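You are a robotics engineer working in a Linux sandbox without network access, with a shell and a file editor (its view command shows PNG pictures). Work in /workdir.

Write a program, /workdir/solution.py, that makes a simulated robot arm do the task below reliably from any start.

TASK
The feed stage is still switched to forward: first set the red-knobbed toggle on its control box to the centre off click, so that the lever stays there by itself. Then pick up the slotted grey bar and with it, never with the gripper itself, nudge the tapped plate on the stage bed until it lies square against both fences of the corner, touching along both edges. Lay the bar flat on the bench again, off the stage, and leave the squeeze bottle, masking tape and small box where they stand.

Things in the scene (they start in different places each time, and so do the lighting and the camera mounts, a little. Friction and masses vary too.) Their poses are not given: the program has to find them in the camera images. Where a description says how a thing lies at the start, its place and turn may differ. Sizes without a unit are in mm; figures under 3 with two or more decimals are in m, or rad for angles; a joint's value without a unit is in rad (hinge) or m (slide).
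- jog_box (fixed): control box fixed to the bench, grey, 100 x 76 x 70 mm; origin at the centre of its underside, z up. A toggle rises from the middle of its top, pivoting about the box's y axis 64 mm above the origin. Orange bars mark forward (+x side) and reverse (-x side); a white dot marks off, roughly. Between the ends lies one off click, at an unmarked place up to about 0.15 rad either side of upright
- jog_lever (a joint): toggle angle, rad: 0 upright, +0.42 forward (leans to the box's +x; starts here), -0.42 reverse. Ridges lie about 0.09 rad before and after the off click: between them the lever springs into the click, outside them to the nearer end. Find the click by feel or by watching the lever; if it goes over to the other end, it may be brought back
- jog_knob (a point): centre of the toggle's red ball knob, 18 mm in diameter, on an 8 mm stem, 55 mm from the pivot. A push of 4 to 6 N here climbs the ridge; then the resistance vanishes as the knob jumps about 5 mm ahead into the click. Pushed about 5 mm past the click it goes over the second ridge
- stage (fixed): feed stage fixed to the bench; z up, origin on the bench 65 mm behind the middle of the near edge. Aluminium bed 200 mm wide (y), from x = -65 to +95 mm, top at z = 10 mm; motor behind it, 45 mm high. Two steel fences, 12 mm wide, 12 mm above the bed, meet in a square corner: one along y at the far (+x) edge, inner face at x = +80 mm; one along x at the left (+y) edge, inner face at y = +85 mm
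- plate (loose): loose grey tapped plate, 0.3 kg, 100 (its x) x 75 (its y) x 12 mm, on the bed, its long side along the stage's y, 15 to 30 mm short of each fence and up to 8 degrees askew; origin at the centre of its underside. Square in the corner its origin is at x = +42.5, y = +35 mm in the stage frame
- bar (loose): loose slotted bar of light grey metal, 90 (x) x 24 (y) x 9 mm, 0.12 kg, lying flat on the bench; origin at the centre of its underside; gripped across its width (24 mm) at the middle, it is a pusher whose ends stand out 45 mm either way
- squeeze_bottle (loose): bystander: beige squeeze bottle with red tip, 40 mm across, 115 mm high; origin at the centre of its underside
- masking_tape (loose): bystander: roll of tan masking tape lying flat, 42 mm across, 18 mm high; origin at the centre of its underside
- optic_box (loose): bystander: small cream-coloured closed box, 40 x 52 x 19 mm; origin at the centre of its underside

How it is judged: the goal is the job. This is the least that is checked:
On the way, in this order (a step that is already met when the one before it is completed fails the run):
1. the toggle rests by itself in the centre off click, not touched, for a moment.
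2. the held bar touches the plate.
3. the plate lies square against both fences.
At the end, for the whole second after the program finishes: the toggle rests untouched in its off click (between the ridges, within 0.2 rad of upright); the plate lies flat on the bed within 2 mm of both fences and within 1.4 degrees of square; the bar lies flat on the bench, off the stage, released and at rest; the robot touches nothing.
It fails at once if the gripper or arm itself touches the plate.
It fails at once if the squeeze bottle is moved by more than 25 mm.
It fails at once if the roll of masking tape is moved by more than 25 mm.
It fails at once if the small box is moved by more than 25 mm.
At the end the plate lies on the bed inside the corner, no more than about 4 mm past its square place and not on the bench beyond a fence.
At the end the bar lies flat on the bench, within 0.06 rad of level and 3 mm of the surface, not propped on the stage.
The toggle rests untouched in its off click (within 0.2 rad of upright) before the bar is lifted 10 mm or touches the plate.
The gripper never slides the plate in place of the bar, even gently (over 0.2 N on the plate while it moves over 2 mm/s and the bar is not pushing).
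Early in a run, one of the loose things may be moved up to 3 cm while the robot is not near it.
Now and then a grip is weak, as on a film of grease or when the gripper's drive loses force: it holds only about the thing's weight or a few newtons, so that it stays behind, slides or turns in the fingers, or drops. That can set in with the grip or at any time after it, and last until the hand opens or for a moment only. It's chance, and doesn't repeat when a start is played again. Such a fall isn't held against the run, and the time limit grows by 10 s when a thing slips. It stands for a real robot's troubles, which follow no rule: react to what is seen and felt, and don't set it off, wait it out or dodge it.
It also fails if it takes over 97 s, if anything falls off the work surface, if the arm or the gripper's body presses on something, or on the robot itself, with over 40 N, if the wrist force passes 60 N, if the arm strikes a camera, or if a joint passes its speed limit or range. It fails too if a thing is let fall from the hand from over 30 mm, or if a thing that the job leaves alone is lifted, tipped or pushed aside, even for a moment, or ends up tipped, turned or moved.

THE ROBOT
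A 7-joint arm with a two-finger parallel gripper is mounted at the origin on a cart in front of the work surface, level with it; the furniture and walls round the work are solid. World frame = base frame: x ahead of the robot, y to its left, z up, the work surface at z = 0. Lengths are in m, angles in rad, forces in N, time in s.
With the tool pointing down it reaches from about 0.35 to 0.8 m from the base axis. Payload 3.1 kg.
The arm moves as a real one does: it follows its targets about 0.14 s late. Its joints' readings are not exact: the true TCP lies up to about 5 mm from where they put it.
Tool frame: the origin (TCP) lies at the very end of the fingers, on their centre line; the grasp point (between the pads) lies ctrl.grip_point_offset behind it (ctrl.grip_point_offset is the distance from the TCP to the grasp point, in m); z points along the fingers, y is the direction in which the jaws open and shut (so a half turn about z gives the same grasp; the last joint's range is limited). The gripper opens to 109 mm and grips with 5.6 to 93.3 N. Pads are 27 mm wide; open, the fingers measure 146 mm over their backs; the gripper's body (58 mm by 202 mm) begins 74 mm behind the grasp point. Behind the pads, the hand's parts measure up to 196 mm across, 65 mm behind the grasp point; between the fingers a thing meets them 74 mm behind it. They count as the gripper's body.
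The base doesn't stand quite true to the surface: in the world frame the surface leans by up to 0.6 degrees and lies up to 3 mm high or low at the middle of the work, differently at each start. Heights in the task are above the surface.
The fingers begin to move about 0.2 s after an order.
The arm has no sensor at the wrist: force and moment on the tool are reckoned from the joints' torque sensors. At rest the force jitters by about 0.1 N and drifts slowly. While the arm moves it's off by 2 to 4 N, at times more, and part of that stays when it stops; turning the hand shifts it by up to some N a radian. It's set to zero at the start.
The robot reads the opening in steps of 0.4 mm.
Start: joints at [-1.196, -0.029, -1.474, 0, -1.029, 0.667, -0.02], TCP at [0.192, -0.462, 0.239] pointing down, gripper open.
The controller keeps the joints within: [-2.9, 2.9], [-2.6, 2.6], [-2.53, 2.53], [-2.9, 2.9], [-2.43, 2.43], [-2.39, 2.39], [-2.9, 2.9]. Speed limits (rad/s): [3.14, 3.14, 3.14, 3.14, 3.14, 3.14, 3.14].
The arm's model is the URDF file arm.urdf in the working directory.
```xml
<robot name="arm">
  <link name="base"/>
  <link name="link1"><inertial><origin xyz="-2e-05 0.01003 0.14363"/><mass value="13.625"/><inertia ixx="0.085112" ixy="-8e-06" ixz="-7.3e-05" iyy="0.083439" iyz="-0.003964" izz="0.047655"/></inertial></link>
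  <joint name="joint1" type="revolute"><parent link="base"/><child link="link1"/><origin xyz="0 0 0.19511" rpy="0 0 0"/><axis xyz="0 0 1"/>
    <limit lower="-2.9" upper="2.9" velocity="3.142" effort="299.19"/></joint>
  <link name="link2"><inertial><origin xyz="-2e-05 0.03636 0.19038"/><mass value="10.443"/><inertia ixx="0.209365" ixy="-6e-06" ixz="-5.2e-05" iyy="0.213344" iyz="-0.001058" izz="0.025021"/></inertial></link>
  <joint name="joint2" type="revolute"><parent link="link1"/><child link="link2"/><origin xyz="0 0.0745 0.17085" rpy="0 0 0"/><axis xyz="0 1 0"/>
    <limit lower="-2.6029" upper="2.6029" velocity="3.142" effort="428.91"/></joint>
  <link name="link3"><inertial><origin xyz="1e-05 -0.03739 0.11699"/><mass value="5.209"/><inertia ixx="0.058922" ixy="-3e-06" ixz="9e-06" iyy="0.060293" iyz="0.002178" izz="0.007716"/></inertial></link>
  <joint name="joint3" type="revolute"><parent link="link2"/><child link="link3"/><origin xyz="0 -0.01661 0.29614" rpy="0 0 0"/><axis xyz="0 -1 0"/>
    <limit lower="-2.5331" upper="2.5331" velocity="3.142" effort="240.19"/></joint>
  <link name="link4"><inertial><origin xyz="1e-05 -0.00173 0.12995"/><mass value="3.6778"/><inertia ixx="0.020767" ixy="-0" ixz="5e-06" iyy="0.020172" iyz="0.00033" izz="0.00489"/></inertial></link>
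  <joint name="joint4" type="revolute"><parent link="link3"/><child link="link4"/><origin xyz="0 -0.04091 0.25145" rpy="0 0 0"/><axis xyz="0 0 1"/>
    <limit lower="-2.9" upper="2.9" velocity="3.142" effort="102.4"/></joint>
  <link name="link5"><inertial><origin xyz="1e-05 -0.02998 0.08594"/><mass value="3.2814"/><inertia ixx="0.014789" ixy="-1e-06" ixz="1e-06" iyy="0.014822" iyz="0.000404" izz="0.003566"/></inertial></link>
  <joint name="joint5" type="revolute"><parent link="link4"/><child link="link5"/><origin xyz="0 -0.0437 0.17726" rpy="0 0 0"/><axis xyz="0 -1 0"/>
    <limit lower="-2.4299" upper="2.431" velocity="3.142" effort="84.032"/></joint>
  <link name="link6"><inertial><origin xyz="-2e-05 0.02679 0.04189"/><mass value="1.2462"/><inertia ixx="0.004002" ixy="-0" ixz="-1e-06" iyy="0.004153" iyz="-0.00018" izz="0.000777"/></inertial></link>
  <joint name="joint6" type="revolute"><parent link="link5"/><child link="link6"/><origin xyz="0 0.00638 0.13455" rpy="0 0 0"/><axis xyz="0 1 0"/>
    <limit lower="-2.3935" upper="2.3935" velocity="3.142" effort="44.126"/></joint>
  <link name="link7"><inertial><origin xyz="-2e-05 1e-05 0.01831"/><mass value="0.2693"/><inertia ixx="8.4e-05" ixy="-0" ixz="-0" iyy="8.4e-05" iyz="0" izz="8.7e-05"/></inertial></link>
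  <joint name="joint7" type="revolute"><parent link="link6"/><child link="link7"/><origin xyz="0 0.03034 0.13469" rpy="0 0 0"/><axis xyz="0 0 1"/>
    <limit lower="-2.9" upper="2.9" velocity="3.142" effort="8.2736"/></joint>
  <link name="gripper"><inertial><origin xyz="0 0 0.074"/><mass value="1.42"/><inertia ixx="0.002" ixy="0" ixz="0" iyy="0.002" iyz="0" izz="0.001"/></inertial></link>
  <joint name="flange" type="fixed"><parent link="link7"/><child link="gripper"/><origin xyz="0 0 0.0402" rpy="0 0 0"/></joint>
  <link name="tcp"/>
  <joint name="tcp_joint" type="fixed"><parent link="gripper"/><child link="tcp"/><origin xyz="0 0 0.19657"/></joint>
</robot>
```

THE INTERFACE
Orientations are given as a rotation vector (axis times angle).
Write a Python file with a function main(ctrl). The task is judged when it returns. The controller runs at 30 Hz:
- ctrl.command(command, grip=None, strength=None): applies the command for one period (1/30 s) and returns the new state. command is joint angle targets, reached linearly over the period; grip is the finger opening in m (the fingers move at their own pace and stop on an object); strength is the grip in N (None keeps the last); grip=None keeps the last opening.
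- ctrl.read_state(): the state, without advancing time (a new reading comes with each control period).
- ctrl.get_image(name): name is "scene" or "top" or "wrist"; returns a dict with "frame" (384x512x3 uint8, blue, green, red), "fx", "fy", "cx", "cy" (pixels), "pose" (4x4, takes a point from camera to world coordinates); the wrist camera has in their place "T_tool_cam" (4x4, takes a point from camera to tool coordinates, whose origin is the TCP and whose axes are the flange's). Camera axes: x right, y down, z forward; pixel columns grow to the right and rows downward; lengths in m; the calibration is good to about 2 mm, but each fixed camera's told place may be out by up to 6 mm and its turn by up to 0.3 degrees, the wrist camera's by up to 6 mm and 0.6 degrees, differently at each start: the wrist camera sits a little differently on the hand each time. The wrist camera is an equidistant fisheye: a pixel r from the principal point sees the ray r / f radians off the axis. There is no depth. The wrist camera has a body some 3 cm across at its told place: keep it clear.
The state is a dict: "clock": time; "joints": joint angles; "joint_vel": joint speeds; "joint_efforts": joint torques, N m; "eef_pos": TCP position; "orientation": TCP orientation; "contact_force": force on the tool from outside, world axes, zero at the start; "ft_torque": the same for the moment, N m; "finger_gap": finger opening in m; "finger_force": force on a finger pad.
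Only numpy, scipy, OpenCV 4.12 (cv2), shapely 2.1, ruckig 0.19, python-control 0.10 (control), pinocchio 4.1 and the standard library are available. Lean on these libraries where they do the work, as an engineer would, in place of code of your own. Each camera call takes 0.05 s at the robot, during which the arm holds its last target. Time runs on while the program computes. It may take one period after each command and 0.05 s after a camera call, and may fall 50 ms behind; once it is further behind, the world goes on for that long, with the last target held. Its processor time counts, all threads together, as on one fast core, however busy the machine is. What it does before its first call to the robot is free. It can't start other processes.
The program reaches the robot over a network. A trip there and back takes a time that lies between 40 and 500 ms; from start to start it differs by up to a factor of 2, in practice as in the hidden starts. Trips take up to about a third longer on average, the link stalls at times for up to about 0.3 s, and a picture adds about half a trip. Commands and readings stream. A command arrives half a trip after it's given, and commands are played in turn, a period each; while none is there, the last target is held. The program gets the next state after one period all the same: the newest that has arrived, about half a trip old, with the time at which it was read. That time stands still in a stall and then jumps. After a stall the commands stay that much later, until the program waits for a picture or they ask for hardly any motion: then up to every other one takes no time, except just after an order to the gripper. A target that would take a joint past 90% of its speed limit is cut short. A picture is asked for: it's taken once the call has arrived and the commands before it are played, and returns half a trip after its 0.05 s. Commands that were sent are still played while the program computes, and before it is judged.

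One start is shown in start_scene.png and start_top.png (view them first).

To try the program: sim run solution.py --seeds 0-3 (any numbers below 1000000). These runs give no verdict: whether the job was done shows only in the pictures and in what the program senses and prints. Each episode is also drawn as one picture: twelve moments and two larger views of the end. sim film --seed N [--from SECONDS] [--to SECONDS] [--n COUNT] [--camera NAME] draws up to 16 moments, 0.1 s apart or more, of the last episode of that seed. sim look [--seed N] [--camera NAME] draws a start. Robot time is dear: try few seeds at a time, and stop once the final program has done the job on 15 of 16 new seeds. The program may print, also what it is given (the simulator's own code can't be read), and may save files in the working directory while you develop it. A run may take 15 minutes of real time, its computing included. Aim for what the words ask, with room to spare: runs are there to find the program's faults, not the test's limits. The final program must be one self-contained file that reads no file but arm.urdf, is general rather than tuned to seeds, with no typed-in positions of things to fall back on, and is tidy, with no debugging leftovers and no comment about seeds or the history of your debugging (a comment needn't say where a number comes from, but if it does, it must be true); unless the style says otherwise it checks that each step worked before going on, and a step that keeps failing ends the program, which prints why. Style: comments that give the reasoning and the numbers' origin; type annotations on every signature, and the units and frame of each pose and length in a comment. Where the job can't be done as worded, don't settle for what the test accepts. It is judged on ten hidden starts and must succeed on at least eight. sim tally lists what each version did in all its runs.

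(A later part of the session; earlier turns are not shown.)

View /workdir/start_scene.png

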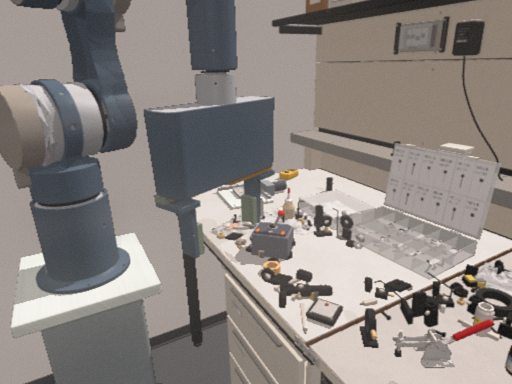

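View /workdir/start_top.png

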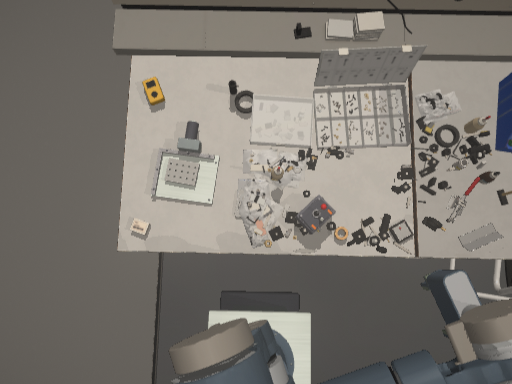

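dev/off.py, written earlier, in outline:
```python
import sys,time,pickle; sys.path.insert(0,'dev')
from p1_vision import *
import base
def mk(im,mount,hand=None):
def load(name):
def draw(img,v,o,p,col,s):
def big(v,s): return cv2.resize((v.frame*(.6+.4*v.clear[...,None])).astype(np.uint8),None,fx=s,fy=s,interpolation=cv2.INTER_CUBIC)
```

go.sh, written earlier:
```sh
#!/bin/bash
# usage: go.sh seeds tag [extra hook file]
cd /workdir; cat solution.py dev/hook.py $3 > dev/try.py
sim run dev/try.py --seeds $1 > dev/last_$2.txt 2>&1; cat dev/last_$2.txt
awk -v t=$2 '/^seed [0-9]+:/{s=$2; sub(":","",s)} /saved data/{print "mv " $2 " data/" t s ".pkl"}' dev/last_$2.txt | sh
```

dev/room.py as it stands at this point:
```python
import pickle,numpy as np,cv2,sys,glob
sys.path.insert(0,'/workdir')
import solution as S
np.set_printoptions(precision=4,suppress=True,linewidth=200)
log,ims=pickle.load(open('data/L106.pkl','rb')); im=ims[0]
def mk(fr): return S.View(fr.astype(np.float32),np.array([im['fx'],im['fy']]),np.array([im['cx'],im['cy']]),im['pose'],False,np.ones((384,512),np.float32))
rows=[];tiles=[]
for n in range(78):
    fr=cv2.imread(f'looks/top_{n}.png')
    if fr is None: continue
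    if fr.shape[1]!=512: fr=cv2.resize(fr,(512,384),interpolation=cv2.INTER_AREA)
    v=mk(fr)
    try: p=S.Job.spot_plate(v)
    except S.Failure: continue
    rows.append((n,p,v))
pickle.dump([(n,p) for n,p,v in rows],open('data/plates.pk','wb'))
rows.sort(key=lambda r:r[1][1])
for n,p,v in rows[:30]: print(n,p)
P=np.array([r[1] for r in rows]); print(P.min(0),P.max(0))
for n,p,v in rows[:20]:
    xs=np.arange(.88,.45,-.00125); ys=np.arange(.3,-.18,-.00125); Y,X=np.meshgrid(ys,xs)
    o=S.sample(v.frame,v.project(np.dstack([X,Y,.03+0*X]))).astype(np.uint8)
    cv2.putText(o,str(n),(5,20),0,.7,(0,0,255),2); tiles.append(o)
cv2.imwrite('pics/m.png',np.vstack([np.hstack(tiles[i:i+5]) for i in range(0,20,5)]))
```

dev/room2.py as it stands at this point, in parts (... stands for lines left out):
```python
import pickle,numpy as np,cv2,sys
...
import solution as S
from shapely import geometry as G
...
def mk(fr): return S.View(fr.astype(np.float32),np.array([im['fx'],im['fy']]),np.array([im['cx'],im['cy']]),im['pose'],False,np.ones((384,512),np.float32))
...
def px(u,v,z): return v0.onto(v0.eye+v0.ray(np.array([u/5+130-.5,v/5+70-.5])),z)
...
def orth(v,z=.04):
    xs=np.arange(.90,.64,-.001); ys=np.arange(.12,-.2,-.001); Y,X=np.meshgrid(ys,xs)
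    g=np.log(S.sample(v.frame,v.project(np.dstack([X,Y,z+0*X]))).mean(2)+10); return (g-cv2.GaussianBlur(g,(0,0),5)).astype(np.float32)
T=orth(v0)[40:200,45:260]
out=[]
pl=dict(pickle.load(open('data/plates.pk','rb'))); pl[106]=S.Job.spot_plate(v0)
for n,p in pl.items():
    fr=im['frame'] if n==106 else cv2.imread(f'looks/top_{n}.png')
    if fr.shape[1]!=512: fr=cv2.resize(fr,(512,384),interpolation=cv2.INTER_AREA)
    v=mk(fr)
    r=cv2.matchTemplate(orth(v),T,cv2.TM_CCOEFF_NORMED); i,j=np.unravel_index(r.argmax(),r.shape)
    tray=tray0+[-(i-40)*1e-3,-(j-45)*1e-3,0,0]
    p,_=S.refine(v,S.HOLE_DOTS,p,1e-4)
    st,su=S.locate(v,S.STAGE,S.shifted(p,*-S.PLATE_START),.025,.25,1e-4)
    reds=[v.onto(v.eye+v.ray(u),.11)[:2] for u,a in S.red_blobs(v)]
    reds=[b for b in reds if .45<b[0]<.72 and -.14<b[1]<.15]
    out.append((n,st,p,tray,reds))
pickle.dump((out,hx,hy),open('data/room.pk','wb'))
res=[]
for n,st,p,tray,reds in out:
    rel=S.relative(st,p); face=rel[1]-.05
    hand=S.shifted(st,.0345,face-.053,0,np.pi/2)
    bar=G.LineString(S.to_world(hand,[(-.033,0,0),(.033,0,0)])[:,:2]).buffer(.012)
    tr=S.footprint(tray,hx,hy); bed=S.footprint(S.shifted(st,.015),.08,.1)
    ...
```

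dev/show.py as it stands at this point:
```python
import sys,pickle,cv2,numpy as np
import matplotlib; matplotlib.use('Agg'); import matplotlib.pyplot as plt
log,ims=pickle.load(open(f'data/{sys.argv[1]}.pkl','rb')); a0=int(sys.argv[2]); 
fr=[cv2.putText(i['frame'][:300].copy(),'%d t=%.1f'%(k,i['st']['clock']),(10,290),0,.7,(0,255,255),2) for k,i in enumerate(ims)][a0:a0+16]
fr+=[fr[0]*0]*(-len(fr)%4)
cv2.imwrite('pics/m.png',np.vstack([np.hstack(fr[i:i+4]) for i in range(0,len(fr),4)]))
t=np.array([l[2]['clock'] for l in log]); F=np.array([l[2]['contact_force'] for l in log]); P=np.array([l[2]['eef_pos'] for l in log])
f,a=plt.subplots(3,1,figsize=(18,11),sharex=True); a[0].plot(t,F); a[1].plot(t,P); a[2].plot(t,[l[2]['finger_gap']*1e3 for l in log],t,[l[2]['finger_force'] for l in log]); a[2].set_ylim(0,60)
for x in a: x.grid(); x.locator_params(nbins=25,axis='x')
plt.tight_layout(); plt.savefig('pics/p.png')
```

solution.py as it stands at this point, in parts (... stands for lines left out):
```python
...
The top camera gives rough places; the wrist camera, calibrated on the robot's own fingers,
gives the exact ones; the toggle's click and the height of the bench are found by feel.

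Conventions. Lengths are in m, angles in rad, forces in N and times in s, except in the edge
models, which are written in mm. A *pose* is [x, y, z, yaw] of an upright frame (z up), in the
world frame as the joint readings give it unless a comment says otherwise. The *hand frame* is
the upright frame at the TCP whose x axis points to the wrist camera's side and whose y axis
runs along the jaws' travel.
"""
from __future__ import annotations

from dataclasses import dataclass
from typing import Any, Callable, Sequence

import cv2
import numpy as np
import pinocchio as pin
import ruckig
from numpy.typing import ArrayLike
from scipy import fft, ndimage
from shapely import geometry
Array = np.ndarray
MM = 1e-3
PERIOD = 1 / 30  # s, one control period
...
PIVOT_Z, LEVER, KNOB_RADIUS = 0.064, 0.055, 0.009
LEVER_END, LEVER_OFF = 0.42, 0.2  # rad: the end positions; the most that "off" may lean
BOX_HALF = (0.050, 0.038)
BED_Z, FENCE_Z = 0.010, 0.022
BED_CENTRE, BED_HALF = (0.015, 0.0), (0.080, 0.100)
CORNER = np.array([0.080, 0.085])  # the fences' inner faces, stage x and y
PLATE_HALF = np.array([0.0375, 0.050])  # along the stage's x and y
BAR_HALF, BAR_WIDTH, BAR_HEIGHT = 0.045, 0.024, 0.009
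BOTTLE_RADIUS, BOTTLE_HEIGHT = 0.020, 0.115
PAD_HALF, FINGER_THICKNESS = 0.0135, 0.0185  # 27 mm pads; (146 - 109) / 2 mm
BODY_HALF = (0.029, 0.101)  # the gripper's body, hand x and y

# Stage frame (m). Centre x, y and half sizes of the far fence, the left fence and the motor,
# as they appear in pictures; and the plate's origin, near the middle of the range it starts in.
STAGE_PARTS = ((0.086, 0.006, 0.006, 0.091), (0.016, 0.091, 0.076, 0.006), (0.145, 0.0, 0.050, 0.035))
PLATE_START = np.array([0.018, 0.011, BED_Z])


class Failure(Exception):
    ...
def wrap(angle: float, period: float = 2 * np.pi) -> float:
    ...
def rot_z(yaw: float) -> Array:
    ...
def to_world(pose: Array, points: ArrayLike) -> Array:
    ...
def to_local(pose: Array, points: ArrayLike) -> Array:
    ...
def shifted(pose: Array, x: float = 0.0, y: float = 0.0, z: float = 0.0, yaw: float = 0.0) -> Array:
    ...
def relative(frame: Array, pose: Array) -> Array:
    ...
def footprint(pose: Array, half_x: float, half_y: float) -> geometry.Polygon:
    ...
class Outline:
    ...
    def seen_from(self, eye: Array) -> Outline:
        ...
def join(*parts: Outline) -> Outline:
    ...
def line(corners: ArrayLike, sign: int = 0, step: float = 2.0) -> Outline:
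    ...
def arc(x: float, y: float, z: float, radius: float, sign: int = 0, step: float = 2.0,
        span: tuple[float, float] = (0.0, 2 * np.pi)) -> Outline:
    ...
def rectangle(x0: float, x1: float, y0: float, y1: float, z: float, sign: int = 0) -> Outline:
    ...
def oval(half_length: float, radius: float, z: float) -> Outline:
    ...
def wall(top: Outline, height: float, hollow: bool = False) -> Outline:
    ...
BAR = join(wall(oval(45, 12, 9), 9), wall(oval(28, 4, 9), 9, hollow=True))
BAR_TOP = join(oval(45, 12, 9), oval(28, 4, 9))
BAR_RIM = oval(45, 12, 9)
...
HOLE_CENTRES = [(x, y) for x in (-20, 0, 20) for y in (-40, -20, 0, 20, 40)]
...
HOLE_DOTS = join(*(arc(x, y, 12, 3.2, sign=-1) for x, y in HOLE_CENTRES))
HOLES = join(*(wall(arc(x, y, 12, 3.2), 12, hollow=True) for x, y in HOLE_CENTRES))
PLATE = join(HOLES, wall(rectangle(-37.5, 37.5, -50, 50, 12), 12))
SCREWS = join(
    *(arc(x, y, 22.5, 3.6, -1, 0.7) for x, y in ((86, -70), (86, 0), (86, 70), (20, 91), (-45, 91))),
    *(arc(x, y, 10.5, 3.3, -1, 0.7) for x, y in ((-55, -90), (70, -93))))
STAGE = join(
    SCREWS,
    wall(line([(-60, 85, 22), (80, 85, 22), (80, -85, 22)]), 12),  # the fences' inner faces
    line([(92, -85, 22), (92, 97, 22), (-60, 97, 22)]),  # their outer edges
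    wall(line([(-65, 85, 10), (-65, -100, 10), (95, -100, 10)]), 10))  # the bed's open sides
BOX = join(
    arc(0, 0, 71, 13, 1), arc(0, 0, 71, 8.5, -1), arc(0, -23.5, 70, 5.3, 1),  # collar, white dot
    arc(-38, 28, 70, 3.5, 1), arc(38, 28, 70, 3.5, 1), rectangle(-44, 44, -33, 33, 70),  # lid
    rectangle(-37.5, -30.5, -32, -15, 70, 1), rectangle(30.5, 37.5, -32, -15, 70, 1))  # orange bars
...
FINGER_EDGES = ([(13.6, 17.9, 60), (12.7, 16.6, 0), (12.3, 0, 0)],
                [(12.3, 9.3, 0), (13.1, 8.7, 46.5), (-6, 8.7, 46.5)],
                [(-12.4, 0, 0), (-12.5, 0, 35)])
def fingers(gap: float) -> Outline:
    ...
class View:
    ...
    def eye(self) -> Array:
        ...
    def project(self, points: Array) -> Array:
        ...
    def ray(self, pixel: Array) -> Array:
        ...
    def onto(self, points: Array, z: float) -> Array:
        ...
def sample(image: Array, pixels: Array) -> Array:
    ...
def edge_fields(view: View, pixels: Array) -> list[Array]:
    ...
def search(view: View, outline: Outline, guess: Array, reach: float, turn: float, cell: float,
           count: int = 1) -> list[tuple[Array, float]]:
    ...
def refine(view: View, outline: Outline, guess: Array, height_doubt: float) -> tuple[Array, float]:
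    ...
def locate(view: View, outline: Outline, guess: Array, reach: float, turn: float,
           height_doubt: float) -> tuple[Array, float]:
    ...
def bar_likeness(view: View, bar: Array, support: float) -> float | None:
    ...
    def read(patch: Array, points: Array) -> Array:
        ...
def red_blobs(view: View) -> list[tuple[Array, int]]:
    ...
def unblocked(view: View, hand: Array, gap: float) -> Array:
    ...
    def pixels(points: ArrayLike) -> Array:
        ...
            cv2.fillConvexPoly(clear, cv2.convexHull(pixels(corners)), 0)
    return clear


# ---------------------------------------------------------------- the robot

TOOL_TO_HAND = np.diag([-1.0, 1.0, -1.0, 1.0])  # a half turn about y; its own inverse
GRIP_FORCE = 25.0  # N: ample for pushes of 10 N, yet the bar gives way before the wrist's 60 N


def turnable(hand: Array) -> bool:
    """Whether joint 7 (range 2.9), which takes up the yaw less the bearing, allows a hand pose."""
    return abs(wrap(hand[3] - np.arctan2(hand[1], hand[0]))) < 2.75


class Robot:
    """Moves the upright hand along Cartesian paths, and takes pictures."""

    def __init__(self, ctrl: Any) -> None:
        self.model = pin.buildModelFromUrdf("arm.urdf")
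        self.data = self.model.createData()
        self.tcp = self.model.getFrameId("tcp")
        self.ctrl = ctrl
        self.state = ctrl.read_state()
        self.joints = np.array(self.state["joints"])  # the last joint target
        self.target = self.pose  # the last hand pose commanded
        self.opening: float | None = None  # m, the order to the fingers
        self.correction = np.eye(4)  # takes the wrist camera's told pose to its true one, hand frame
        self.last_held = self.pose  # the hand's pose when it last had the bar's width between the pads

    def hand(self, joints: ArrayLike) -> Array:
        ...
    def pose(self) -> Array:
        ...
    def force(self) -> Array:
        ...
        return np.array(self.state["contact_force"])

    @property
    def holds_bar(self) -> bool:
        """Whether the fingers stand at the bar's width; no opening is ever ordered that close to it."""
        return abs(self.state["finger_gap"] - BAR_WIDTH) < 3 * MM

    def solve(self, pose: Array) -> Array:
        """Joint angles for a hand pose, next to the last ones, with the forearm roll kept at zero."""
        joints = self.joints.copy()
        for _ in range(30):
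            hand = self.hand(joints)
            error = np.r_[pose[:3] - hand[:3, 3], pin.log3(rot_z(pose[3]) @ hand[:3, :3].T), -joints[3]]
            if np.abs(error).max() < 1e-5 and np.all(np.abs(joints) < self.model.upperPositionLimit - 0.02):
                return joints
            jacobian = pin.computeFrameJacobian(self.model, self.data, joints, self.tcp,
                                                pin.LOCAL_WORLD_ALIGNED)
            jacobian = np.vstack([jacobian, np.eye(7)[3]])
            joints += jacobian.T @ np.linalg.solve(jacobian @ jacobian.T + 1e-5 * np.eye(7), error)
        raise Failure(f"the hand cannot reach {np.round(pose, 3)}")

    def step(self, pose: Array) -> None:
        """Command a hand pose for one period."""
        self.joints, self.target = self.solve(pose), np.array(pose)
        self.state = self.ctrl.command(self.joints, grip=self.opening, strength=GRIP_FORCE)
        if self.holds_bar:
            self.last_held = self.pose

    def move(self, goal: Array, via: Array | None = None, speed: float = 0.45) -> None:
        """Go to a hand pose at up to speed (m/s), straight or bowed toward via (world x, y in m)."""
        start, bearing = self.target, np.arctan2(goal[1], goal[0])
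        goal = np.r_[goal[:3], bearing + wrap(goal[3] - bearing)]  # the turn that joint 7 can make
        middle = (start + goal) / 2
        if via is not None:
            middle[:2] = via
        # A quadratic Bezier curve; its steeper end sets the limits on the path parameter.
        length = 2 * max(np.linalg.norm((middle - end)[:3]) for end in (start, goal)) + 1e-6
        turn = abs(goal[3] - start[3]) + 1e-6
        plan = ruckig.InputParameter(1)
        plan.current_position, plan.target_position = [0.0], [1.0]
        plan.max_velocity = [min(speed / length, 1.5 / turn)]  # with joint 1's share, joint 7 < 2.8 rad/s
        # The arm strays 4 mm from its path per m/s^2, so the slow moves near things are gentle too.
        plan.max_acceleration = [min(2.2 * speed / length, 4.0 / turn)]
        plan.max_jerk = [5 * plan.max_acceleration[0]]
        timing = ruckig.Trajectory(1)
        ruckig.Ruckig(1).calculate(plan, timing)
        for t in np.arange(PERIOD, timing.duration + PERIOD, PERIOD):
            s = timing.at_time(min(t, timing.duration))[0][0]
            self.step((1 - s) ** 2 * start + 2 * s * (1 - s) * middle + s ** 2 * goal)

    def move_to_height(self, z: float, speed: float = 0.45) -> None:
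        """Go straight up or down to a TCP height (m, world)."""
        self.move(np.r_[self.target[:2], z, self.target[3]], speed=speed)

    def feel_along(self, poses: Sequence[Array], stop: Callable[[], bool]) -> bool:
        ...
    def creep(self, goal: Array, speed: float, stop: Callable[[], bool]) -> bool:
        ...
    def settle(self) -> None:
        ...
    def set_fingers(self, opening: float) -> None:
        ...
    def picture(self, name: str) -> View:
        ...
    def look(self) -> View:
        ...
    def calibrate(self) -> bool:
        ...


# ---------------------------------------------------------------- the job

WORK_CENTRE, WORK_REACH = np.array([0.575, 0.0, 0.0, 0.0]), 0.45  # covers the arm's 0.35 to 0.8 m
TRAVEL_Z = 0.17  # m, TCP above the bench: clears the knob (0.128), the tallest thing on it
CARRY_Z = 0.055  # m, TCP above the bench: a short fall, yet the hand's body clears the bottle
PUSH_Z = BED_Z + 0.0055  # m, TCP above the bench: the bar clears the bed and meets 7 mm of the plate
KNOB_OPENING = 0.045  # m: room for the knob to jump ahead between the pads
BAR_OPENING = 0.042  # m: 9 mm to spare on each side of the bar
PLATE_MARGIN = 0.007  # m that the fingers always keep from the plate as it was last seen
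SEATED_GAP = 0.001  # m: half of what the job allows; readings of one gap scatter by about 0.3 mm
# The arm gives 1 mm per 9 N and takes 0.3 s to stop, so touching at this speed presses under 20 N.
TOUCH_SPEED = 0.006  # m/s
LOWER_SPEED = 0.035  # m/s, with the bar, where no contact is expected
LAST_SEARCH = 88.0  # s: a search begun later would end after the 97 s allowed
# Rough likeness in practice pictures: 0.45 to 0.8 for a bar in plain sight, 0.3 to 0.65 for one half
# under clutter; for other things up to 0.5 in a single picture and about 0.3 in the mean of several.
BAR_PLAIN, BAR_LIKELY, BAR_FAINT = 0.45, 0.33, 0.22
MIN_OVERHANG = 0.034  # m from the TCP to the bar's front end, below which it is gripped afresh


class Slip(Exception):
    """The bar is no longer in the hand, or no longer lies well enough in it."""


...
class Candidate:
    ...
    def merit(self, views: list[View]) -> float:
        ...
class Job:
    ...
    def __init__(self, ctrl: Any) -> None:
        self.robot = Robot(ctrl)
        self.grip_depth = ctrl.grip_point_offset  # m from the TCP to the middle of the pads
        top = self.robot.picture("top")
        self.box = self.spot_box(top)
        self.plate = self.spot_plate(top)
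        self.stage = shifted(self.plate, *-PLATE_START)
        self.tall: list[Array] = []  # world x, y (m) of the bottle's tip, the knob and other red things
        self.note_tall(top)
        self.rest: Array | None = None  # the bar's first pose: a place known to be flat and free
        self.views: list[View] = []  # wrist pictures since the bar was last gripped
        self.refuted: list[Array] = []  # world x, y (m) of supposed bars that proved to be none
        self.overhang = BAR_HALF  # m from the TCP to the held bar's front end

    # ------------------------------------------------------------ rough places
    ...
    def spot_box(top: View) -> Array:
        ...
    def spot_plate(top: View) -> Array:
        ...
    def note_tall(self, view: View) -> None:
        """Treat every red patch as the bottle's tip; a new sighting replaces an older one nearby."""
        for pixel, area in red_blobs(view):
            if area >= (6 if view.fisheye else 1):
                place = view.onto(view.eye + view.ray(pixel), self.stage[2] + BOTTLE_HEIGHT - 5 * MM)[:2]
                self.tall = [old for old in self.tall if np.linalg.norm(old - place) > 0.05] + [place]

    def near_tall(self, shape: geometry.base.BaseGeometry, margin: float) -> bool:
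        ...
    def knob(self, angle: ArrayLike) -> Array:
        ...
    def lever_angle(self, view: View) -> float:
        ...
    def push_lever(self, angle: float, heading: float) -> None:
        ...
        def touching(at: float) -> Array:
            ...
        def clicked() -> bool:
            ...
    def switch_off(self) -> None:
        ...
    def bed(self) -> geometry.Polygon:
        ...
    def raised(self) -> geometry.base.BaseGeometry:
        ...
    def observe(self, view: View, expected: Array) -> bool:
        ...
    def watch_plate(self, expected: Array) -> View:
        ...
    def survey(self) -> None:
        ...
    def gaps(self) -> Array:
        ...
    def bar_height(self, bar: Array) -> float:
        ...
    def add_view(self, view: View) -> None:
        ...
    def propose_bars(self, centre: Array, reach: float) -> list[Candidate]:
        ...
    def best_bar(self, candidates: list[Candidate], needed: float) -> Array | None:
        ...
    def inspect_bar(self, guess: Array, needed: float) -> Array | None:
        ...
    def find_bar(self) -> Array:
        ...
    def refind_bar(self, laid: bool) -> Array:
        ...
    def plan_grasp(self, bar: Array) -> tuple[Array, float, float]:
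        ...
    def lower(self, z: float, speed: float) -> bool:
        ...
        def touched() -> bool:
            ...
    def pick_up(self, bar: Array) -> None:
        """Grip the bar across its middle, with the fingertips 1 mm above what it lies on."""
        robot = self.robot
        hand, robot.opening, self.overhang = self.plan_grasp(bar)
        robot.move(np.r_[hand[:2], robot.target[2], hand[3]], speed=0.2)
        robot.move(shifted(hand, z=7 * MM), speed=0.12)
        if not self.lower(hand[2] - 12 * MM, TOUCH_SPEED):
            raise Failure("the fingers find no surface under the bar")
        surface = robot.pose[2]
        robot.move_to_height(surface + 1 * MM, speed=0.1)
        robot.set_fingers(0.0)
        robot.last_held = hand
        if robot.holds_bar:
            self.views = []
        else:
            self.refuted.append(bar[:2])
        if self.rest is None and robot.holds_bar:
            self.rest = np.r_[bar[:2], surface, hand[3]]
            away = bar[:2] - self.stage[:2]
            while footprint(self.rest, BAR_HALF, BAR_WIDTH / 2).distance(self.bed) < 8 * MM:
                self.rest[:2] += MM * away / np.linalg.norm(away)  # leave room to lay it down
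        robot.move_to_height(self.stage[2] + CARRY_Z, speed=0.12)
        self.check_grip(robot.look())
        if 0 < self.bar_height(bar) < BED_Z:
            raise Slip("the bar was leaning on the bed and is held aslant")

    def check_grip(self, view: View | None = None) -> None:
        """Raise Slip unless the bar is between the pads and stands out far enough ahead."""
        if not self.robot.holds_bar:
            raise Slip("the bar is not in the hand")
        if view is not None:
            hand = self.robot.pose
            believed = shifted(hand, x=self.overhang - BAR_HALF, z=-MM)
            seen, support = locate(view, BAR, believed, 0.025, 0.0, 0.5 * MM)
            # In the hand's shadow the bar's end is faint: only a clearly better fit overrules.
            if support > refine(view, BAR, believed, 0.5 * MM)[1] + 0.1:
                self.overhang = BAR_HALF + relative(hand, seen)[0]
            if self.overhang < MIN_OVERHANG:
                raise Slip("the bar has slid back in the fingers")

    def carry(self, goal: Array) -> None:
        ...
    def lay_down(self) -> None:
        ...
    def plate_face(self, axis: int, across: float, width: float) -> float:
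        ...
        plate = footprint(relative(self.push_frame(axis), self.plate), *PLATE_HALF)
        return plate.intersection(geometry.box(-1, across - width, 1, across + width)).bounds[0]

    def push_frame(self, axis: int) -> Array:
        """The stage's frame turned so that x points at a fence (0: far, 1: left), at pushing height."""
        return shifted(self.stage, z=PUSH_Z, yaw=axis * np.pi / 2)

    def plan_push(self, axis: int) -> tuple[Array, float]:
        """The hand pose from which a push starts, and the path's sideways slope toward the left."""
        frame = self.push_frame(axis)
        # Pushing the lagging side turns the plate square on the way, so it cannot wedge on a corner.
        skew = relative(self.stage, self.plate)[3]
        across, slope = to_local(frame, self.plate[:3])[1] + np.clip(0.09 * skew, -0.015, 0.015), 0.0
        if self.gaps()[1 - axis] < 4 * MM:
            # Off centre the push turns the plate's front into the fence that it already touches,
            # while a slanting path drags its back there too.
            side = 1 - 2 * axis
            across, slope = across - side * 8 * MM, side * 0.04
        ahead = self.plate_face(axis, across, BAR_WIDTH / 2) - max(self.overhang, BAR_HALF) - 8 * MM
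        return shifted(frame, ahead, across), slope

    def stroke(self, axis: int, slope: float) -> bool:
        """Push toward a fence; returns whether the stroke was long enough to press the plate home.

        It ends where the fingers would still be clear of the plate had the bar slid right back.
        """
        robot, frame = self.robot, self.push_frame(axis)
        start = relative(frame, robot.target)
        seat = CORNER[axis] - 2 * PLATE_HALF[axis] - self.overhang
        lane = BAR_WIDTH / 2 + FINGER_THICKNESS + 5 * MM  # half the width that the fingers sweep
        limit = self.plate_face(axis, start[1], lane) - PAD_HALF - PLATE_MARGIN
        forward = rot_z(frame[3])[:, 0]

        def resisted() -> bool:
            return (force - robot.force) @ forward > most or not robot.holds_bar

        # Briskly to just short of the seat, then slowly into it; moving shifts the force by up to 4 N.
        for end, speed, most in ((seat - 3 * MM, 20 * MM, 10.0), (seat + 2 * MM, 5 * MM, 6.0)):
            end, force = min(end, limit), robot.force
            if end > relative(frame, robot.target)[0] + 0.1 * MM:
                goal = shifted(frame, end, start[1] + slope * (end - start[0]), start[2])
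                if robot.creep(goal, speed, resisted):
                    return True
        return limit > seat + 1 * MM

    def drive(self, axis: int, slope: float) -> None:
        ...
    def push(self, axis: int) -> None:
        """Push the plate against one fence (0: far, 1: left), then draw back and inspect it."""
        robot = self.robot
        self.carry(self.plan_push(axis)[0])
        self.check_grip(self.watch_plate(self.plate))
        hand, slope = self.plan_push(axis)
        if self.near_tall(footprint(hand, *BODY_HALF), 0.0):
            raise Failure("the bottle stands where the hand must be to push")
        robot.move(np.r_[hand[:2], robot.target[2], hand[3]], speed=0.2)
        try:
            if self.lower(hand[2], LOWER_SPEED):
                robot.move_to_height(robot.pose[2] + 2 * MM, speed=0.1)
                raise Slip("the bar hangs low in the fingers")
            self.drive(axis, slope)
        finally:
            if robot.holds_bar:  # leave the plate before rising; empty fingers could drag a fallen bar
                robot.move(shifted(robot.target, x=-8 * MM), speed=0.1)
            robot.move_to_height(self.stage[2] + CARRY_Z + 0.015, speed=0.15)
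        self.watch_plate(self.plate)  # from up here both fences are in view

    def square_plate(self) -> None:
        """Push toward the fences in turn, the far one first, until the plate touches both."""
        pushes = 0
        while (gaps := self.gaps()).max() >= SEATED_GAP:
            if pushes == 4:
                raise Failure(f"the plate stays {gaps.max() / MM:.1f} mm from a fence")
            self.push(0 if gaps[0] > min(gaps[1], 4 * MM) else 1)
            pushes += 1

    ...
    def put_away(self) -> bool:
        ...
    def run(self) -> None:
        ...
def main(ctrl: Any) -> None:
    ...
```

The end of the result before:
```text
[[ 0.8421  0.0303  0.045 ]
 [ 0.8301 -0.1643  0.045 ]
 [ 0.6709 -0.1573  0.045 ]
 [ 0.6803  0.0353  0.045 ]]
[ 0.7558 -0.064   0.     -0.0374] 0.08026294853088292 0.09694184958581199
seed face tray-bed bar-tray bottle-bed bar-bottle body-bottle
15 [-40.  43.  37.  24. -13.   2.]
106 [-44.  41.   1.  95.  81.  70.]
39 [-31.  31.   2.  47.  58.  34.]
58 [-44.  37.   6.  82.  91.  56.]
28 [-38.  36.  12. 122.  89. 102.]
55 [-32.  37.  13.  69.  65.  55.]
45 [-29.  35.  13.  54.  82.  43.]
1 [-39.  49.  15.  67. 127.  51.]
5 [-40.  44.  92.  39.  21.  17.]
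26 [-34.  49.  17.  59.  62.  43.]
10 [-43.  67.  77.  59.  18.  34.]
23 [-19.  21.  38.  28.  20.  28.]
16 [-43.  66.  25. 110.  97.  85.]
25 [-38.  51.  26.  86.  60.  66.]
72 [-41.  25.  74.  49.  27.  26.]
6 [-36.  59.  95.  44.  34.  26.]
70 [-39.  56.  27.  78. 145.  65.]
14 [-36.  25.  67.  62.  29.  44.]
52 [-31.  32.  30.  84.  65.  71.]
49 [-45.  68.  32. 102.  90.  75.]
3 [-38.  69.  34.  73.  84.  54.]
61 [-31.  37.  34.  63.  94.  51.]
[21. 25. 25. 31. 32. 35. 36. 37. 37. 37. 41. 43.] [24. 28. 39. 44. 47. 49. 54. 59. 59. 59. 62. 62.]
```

```bash
cd /workdir && python - <<'EOF'
s=open('solution.py').read()
def rep(a,b):
    global s
    assert s.count(a)==1,(s.count(a),a)
    s=s.replace(a,b)
rep('''        across, slope = to_local(frame, self.plate[:3])[1] + np.clip(0.09 * skew, -0.015, 0.015), 0.0
        if self.gaps()[1 - axis] < 4 * MM:
            # Off centre the push turns the plate's front into the fence that it already touches,
            # while a slanting path drags its back there too.
            side = 1 - 2 * axis
            across, slope = across - side * 8 * MM, side * 0.04
        ahead = self.plate_face(axis, across, BAR_WIDTH / 2) - max(self.overhang, BAR_HALF) - 8 * MM
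        return shifted(frame, ahead, across), slope
''','''        across = to_local(frame, self.plate[:3])[1] + np.clip(0.09 * skew, -0.015, 0.015)
        gaps, side = self.gaps(), 1 - 2 * axis  # side: +1 if the other fence is on the push's left
        if gaps[1 - axis] < 4 * MM:
            # Off centre the push turns the plate's front into the fence that it already touches,
            # while a slanting path drags its back there too.
            across, slope = across - side * 8 * MM, side * 0.04
        else:
            # Slanting through the plate's centre, the push carries it toward the other fence too.
            # That makes room for the next push, whose bar stands out beyond the side of the bed.
            slope = side * min(MAX_SLANT, (gaps[1 - axis] - 4 * MM) / gaps[axis])
            across -= slope * (PLATE_HALF[axis] + START_GAP)
        ahead = self.plate_face(axis, across, BAR_WIDTH / 2) - max(self.overhang, BAR_HALF) - START_GAP
        return shifted(frame, ahead, across), slope
''')
rep('''MIN_OVERHANG =''','''MAX_SLANT = 0.6
START_GAP = 0.005
MIN_OVERHANG =''')
open('solution.py','w').write(s)
EOF
cat > dev/plate.py <<'EOF'

_w = Job.watch_plate
def _watch(self, e):
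    v = _w(self, e)
    print('  t %.1f' % self.robot.state['clock'], 'plate', relative(self.stage, self.plate)*[1e3,1e3,1e3,1], 'hand', relative(self.stage, self.robot.pose)*[1e3,1e3,1e3,1], 'overhang %.1f' % (self.overhang*1e3), 'gaps', self.gaps()*1e3)
    return v
Job.watch_plate = _watch
EOF
dev/go.sh 106 M dev/plate.py
```

```text
seed 106: ran (51.58 s, 2.41 s of it while the program computed)
  peaks (forces smoothed over 0.04 s; joint_speed as a share of its limit): {'wrist_N': 10.2, 'joint_speed': 0.57}
  printed:
    toggle off at -0.10 rad
      t 24.8 plate [26.983   6.9056 10.0239 -0.0819] hand [-65.4961 -26.5636  53.4627  -0.0003] overhang 43.3 gaps [19.607  31.1619]
      t 30.3 plate [42.2996 10.3606 10.0254 -0.0043] hand [-38.8267  -9.8489  14.3172   0.0002] overhang 43.3 gaps [ 0.4179 24.8024]
      t 32.5 plate [42.2544 10.1773 10.0211 -0.0031] hand [-44.642   -9.2923  69.9119   0.0002] overhang 43.5 gaps [ 0.3996 24.9382]
      t 34.6 plate [42.0284 10.3838 10.0384  0.0013] hand [ 34.2398 -90.353   56.6014   1.5725] overhang 43.5 gaps [ 0.5382 24.6661]
      t 38.6 plate [42.3663 33.5694 10.0242  0.0001] hand [ 35.4742 -60.407   13.9868   1.5705] overhang 43.5 gaps [0.1369 1.433 ]
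      t 39.7 plate [42.3889 35.0544 10.0206  0.0006] hand [ 35.6136 -58.8222  13.9944   1.5704] overhang 44.0 gaps [ 0.1423 -0.031 ]
      t 41.9 plate [42.3402 34.9782 10.0016 -0.0003] hand [ 35.4059 -64.7191  69.8362   1.57  ] overhang 43.9 gaps [0.1737 0.0322]
    done: the plate is 0.2 and 0.0 mm from the fences, the bar on the bench
    saved data/run_9433944114.pkl
seed 106 drawn, picture: /workdir/pics/film_45_106.png
1 run
```

```bash
cd /workdir && cat > dev/bottle.py <<'EOF'
from off import *
import solution as S
for name in ['M106','c5','i10','c1','j25','h14','d61','b3']:
    top,V,w,log=load(name)
    reds=[top.onto(top.eye+top.ray(u),.11)[:2] for u,a in red_blobs(top)]
    b=[r for r in reds if .45<r[0]<.72 and -.14<r[1]<.15]
    if not b: print(name,'none'); continue
    b=b[0]; rays=[]
    for v,i in zip(V[1:],w[1:]):
        for u,a in red_blobs(v):
            p=v.onto(v.eye+v.ray(u),.11)
            if a>=6 and np.linalg.norm(p[:2]-b)<.05: rays.append((v.eye,v.ray(u),p,a,i['st']['clock']))
    A=sum(np.eye(3)-np.outer(d,d) for e,d,*_ in rays); B=sum((np.eye(3)-np.outer(d,d))@e for e,d,*_ in rays)
    X=np.linalg.lstsq(A,B,rcond=None)[0]; zmin=min(l[2]['eef_pos'][2] for l in log)
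    print(name,'tri',X,'tip above bench %.4f'%(X[2]-zmin),'top err',(b-X[:2])*1e3)
    for e,d,p,a,t in rays: print('    t%.0f eye z %.3f area %d err'%(t,e[2],a),((e+d*(zmin+.11-e[2])/d[2])[:2]-X[:2])*1e3)
EOF
PYTHONPATH=$PYTHONPATH:/workdir python dev/bottle.py
python - <<'EOF'
import pickle,numpy as np,cv2,sys
sys.path.insert(0,'/workdir')
import solution as S
log,ims=pickle.load(open('data/L106.pkl','rb')); im=ims[0]
out,hx,hy=pickle.load(open('data/room.pk','rb'))
out=[o for o in out if o[0]!=106]
rear=lambda o:S.to_world(o[1],[S.relative(o[1],o[2])[0]-.0375-.095,S.relative(o[1],o[2])[1],0])[:2]
out.sort(key=lambda o:np.linalg.norm(rear(o)-[.42,.40]))
tiles=[]
for o in out[:15]:
    fr=cv2.imread(f'looks/top_{o[0]}.png')
    if fr.shape[1]!=512: fr=cv2.resize(fr,(512,384),interpolation=cv2.INTER_AREA)
    v=S.View(fr.astype(np.float32),np.array([im['fx'],im['fy']]),np.array([im['cx'],im['cy']]),im['pose'],False,None)
    xs=np.arange(.72,.32,-.00125); ys=np.arange(.52,.1,-.00125); Y,X=np.meshgrid(ys,xs)
    t=S.sample(v.frame,v.project(np.dstack([X,Y,.01+0*X]))).astype(np.uint8)
    r=rear(o); cv2.circle(t,(int((.52-r[1])/.00125),int((.72-r[0])/.00125)),3,(0,0,255),-1)
    cv2.putText(t,str(o[0]),(5,20),0,.7,(0,0,255),2); tiles.append(t)
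cv2.imwrite('pics/m.png',np.vstack([np.hstack(tiles[i:i+5]) for i in range(0,15,5)]))
EOF
```

View /workdir/pics/m.png

```text
M106 tri [ 0.5964 -0.0367  0.119 ] tip above bench 0.1159 top err [ 1.1517 -0.141 ]
    t12 eye z 0.343 area 73 err [-1.3729 -5.502 ]
    t15 eye z 0.347 area 110 err [ 1.6845 -5.2753]
c5 tri [ 0.6065 -0.0542  0.1186] tip above bench 0.1151 top err [3.0157 4.7837]
    t3 eye z 0.349 area 98 err [ 4.8611 -0.5704]
    t8 eye z 0.280 area 145 err [ 5.5481 -0.4137]
    t11 eye z 0.344 area 73 err [ 0.778  -3.4832]
i10 tri [ 0.4798 -0.0965  0.135 ] tip above bench 0.1301 top err [ 8.4279 14.2745]
    t3 eye z 0.350 area 403 err [7.2063 8.2871]
    t8 eye z 0.285 area 656 err [-11.141    5.8705]
c1 tri [ 0.5565 -0.0055  0.1249] tip above bench 0.1233 top err [-1.7144 11.2623]
    t12 eye z 0.345 area 29 err [ -4.3984 -12.0177]
    t14 eye z 0.345 area 55 err [ 1.2806 -7.8108]
j25 tri [0.632  0.1978 0.3495] tip above bench 0.3472 top err [ -21.9963 -206.149 ]
    t21 eye z 0.350 area 102 err [ -19.7044 -216.7337]
h14 tri [0.5488 0.1187 0.3456] tip above bench 0.3446 top err [  67.7265 -182.7071]
    t11 eye z 0.346 area 51 err [  72.2796 -209.2478]
d61 tri [0.6038 0.1833 0.3427] tip above bench 0.3440 top err [ -62.8207 -199.386 ]
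    t11 eye z 0.343 area 36 err [ -66.4011 -210.6996]
b3 tri [0.5848 0.0068 0.1093] tip above bench 0.1098 top err [1.7229 1.6027]
    t11 eye z 0.339 area 78 err [-1.6589 -4.3175]
    t44 eye z 0.267 area 9 err [0.5642 5.2422]
```

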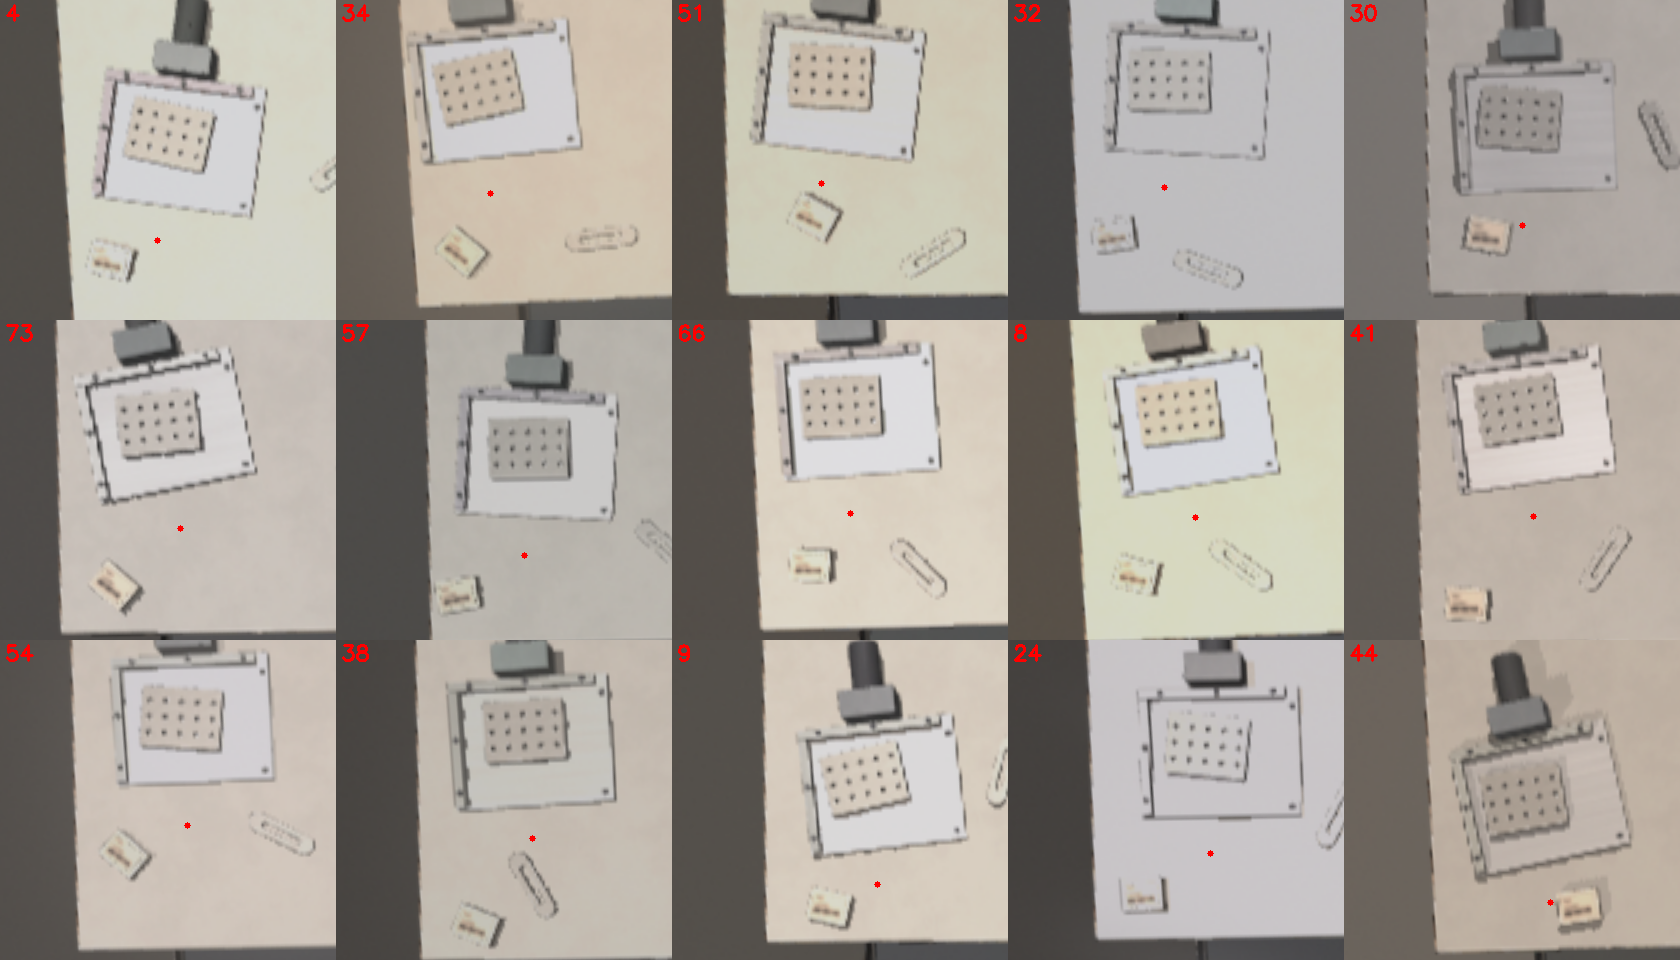

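```bash
cd /workdir && python - <<'EOF'
s=open('solution.py').read()
def rep(a,b):
    global s
    assert s.count(a)==1,(s.count(a),a)
    s=s.replace(a,b)

rep('''runs along the jaws' travel.
"""''','''runs along the jaws' travel. Only for a push is the hand pitched about that y axis, nose down.
"""''')

# --- robot
rep('''yet the bar gives way before the wrist's 60 N
''','''yet the bar gives way before the wrist's 60 N
WRIST_HEIGHT = 0.371  # m from the TCP to joint 6 (arm.urdf): the lever that a pitch swings
''')
rep('"""Moves the upright hand along Cartesian paths, and takes pictures."""','"""Moves the hand along Cartesian paths, and takes pictures."""')
rep('''        self.opening: float | None = None''','''        self.pitch = 0.0  # rad, the last nose-down pitch commanded with it
        self.opening: float | None = None''')
rep('''    def solve(self, pose: Array) -> Array:
        """Joint angles for a hand pose, next to the last ones, with the forearm roll kept at zero."""
        joints = self.joints.copy()
        for _ in range(30):
            hand = self.hand(joints)
            error = np.r_[pose[:3] - hand[:3, 3], pin.log3(rot_z(pose[3]) @ hand[:3, :3].T), -joints[3]]
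''','''    def solve(self, pose: Array, pitch: float) -> Array | None:
        """Joint angles next to the last ones for a hand pose and pitch; None if out of reach."""
        joints, rotation = self.joints.copy(), pin.rpy.rpyToMatrix(0.0, pitch, pose[3])
        for _ in range(30):
            hand = self.hand(joints)
            error = np.r_[pose[:3] - hand[:3, 3], pin.log3(rotation @ hand[:3, :3].T)]
''')
rep('''            jacobian = np.vstack([jacobian, np.eye(7)[3]])
            joints += jacobian.T @ np.linalg.solve(jacobian @ jacobian.T + 1e-5 * np.eye(7), error)
        raise Failure(f"the hand cannot reach {np.round(pose, 3)}")
''','''            joints += jacobian.T @ np.linalg.solve(jacobian @ jacobian.T + 1e-5 * np.eye(6), error)
        return None
''')
rep('''        self.joints, self.target = self.solve(pose), np.array(pose)
''','''        joints = self.solve(pose, self.pitch)
        if joints is None:
            raise Failure(f"the hand cannot reach {np.round(pose, 3)}")
        self.joints, self.target = joints, np.array(pose)
''')
rep('''    def move(self, goal: Array, via: Array | None = None, speed: float = 0.45) -> None:
        """Go to a hand pose at up to speed (m/s), straight or bowed toward via (world x, y in m)."""
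        start, bearing = self.target, np.arctan2(goal[1], goal[0])
''','''    def move(self, goal: Array, via: Array | None = None, speed: float = 0.45, pitch: float = 0.0) -> None:
        """Go to a hand pose and pitch at up to speed (m/s), straight or bowed toward via (world x, y, m)."""
        start, first_pitch, bearing = self.target, self.pitch, np.arctan2(goal[1], goal[0])
''')
rep('''        turn = abs(goal[3] - start[3]) + 1e-6
''','''        length = max(length, WRIST_HEIGHT * abs(pitch - first_pitch))
        turn = abs(goal[3] - start[3]) + 1e-6
''')
rep('''            self.step((1 - s) ** 2 * start''','''            self.pitch = (1 - s) * first_pitch + s * pitch
            self.step((1 - s) ** 2 * start''')
rep('''"""Go straight up or down to a TCP height (m, world)."""''','''"""Go straight up or down to a TCP height (m, world), ending upright."""''')

# --- job constants
rep('''PUSH_Z = BED_Z + 0.0055  # m, TCP above the bench: the bar clears the bed and meets 7 mm of the plate
''','''GRIP_Z = 0.001  # m from the TCP up to the held bar's underside
TIP_Z = BED_Z + 0.0055  # m above the bench: the bar's tip clears the bed and meets 6.5 mm of the plate
# In a push the bar's rear 25 to 45 mm overhang the bench. Pitched by the first angle (rad) they pass
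# over the small box and the tape; by the second, over the 45 mm rim of a tray beside the stage.
SHALLOW, STEEP = 0.12, 0.45
START_GAP = 0.005  # m between the bar's tip and the plate as the hand comes down
SLANT = 0.3  # sideways slope of a push; in a trial the tip's friction carried the plate along at 0.25
''')
rep('''MAX_SLANT = 0.6
START_GAP = 0.005
''','')
rep('''        self.overhang = BAR_HALF  # m from the TCP to the held bar's front end
''','''        self.overhang = BAR_HALF  # m from the TCP to the held bar's front end
        self.blocked = [0, 0]  # how often the way down to each push (far, left) was found blocked
''')
rep("self.stage[2] + BOTTLE_HEIGHT - 5 * MM)[:2]","self.stage[2] + BOTTLE_HEIGHT)[:2]")
rep("robot.move_to_height(surface + 1 * MM, speed=0.1)","robot.move_to_height(surface + GRIP_Z, speed=0.1)")
rep("x=self.overhang - BAR_HALF, z=-MM)","x=self.overhang - BAR_HALF, z=-GRIP_Z)")

# --- pushing
rep('''        """The stage's frame turned so that x points at a fence (0: far, 1: left), at pushing height."""
        return shifted(self.stage, z=PUSH_Z, yaw=axis * np.pi / 2)
''','''        """The stage's frame turned so that x points at a fence (0: far, 1: left)."""
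        return shifted(self.stage, yaw=axis * np.pi / 2)
''')
a=s.index("    def plan_push("); b=s.index("    def stroke(")
s=s[:a]+'''    def plan_push(self, axis: int) -> tuple[Array, float]:
        """The hand pose, at bench level, above which a push starts, and the path's leftward slope."""
        frame = self.push_frame(axis)
        # Pushing the lagging side turns the plate square on the way, so it cannot wedge on a corner.
        skew = relative(self.stage, self.plate)[3]
        across = to_local(frame, self.plate[:3])[1] + np.clip(0.09 * skew, -0.015, 0.015)
        side = 1 - 2 * axis  # +1 if the other fence is on the left of the push
        if self.gaps()[1 - axis] < 4 * MM:
            # Off centre the push turns the plate's front into the fence that it already touches,
            # while a slanting path drags its back there too.
            across, slope = across - side * 8 * MM, side * 0.04
        else:
            # Slanting through the plate's centre, the push carries it toward the other fence as
            # well, which leaves more room behind the bar for the next push.
            across, slope = across - side * SLANT * (PLATE_HALF[axis] + START_GAP), side * SLANT
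        ahead = self.plate_face(axis, across, BAR_WIDTH / 2) - max(self.overhang, BAR_HALF) - START_GAP
        return shifted(frame, ahead, across), slope

    def plan_pitch(self, axis: int, hand: Array) -> float:
        """The pitch for a push from a hand pose: steep if the way was blocked or the bottle is close.

        Neither pitch moves the point that meets the plate by more than about 1 mm along the push.
        """
        for pitch in (STEEP, SHALLOW) if self.blocked[axis] else (SHALLOW, STEEP):
            rear = (self.overhang - 2 * BAR_HALF) * np.cos(pitch) + BAR_WIDTH / 2
            bar = geometry.LineString([hand[:2], shifted(hand, x=rear)[:2]]).buffer(BAR_WIDTH / 2)
            body = footprint(shifted(hand, x=BODY_Z * np.sin(pitch)), *BODY_HALF)
            end = shifted(hand, x=self.gaps()[axis] + START_GAP + 0.02, z=CARRY_Z)  # 20 mm to spare
            if not self.near_tall(bar.union(body), 3 * MM) and self.robot.solve(end, pitch) is not None:
                return pitch
        raise Failure("there is no room for the hand to push from")

'''+s[b:]
rep('''BODY_HALF = (0.029, 0.101)  # the gripper's body, hand x and y
''','''BODY_HALF, BODY_Z = (0.029, 0.101), 0.076  # the gripper's body: hand x and y; where it begins in z
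''')
a=s.index("        if self.near_tall(footprint(hand, *BODY_HALF), 0.0):\n            raise Failure(\"the bottle stands"); b=s.index("    def square_plate(")
s=s[:a]+'''        pitch = self.plan_pitch(axis, hand)
        robot.move(np.r_[hand[:2], robot.target[2], hand[3]], speed=0.2, pitch=pitch)
        blocked = False
        try:
            blocked = self.lower(hand[2] + TIP_Z + self.overhang * np.sin(pitch) - GRIP_Z, LOWER_SPEED)
            if not blocked:
                self.drive(axis, slope)
        finally:
            if robot.holds_bar and not blocked:  # leave the plate; empty fingers could drag a fallen bar
                robot.move(shifted(robot.target, x=-START_GAP), speed=0.1, pitch=pitch)
            robot.move_to_height(self.stage[2] + CARRY_Z + 0.015, speed=0.15)
        if blocked:
            self.blocked[axis] += 1
            if self.blocked[axis] == 3:
                raise Failure("something keeps the bar from coming down beside the plate")
            raise Slip("the bar met something on its way down and may have turned in the fingers")
        self.watch_plate(self.plate)  # from up here both fences are in view

'''+s[b:]
open('solution.py','w').write(s)
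EOF
awk 'length>110{print FILENAME": "FNR": "length}' solution.py; grep -n "PUSH_Z" solution.py
cat > dev/reach.py <<'EOF'
import pickle,numpy as np,sys
sys.path.insert(0,'/workdir')
import solution as S, pinocchio as pin
np.set_printoptions(precision=3,suppress=True,linewidth=200)
class C:
    grip_point_offset=.011
    def __init__(s): s.q=np.array([-1.196,-0.029,-1.474,0,-1.029,0.667,-0.02]); s.t=0; s.Q=[]
    def read_state(s): return dict(joints=s.q,finger_gap=.024,clock=s.t)
    def command(s,q,grip=None,strength=None): s.q=np.array(q); s.Q.append(s.q); s.t+=1/30; return s.read_state()
out,_,_=pickle.load(open('data/room.pk','rb'))
rows=[]
for n,st,p,tray,reds in out:
    c=C(); r=S.Robot(c); r.move(np.array([.5,-.2,.17,1.2])); r.move(S.shifted(st,-.08,0,.17)); row=[n]
    for axis,xy in ((0,(-.04,.01)),(1,(.035,-.06))):
        h=S.shifted(st,*xy,.055,axis*np.pi/2); r.move(h)
        for pitch in (S.SHALLOW,S.STEEP):
            ok=r.solve(S.shifted(h,x=.02),pitch) is not None
            if ok:
                k=len(c.Q); r.move(h,speed=.2,pitch=pitch); T=(len(c.Q)-k)/30; r.move(S.shifted(h,z=-.03),speed=.1,pitch=pitch)
                J=pin.computeFrameJacobian(r.model,r.data,r.joints,r.tcp,pin.LOCAL_WORLD_ALIGNED); sv=np.linalg.svd(J)[1][-1]
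                r.move_to_height(.07,speed=.15); r.move(h)
                row+=[sv,np.abs(np.diff(c.Q[k:],axis=0)).max()*30]
            else: row+=[0,0]
    rows.append(row+[abs(r.joints[3])])
R=np.array(rows); print('cols: far-shallow sv,qd | far-steep | left-shallow | left-steep | j4 after'); print(R.min(0)); print(R.max(0))
print('unreachable', [(R[:,k]==0).sum() for k in (1,3,5,7)])
print(R[np.argsort(R[:,7])[:8]]); print(R[np.isin(R[:,0],[15,39,58,106,28,55,45])])
EOF
python dev/reach.py
```

```text
cols: far-shallow sv,qd | far-steep | left-shallow | left-steep | j4 after
[0.    0.157 0.342 0.083 0.651 0.148 0.248 0.115 0.439 0.   ]
[106.      0.207   0.444   0.191   1.033   0.205   0.325   0.202   0.607   0.   ]
unreachable [np.int64(0), np.int64(0), np.int64(0), np.int64(0)]
[[ 7.     0.157  0.401  0.087  0.94   0.15   0.252  0.115  0.471  0.   ]
 [13.     0.161  0.403  0.094  0.927  0.154  0.258  0.125  0.471  0.   ]
 [58.     0.16   0.413  0.09   0.956  0.152  0.262  0.125  0.48   0.   ]
 [28.     0.162  0.4    0.097  0.916  0.155  0.257  0.126  0.469  0.   ]
 [12.     0.164  0.386  0.102  0.878  0.157  0.252  0.126  0.455  0.   ]
 [51.     0.168  0.358  0.113  0.804  0.163  0.252  0.129  0.504  0.   ]
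 [27.     0.164  0.401  0.099  0.914  0.156  0.26   0.129  0.475  0.   ]
 [16.     0.161  0.423  0.09   0.976  0.152  0.268  0.129  0.496  0.   ]]
[[ 15.      0.173   0.382   0.117   0.843   0.166   0.26    0.142   0.472   0.   ]
 [ 28.      0.162   0.4     0.097   0.916   0.155   0.257   0.126   0.469   0.   ]
 [ 39.      0.163   0.428   0.091   0.983   0.152   0.272   0.134   0.509   0.   ]
 [ 45.      0.171   0.422   0.107   0.939   0.16    0.279   0.152   0.534   0.   ]
 [ 55.      0.166   0.407   0.102   0.92    0.158   0.266   0.135   0.489   0.   ]
 [ 58.      0.16    0.413   0.09    0.956   0.152   0.262   0.125   0.48    0.   ]
 [106.      0.172   0.403   0.112   0.89    0.164   0.27    0.145   0.5     0.   ]]
```

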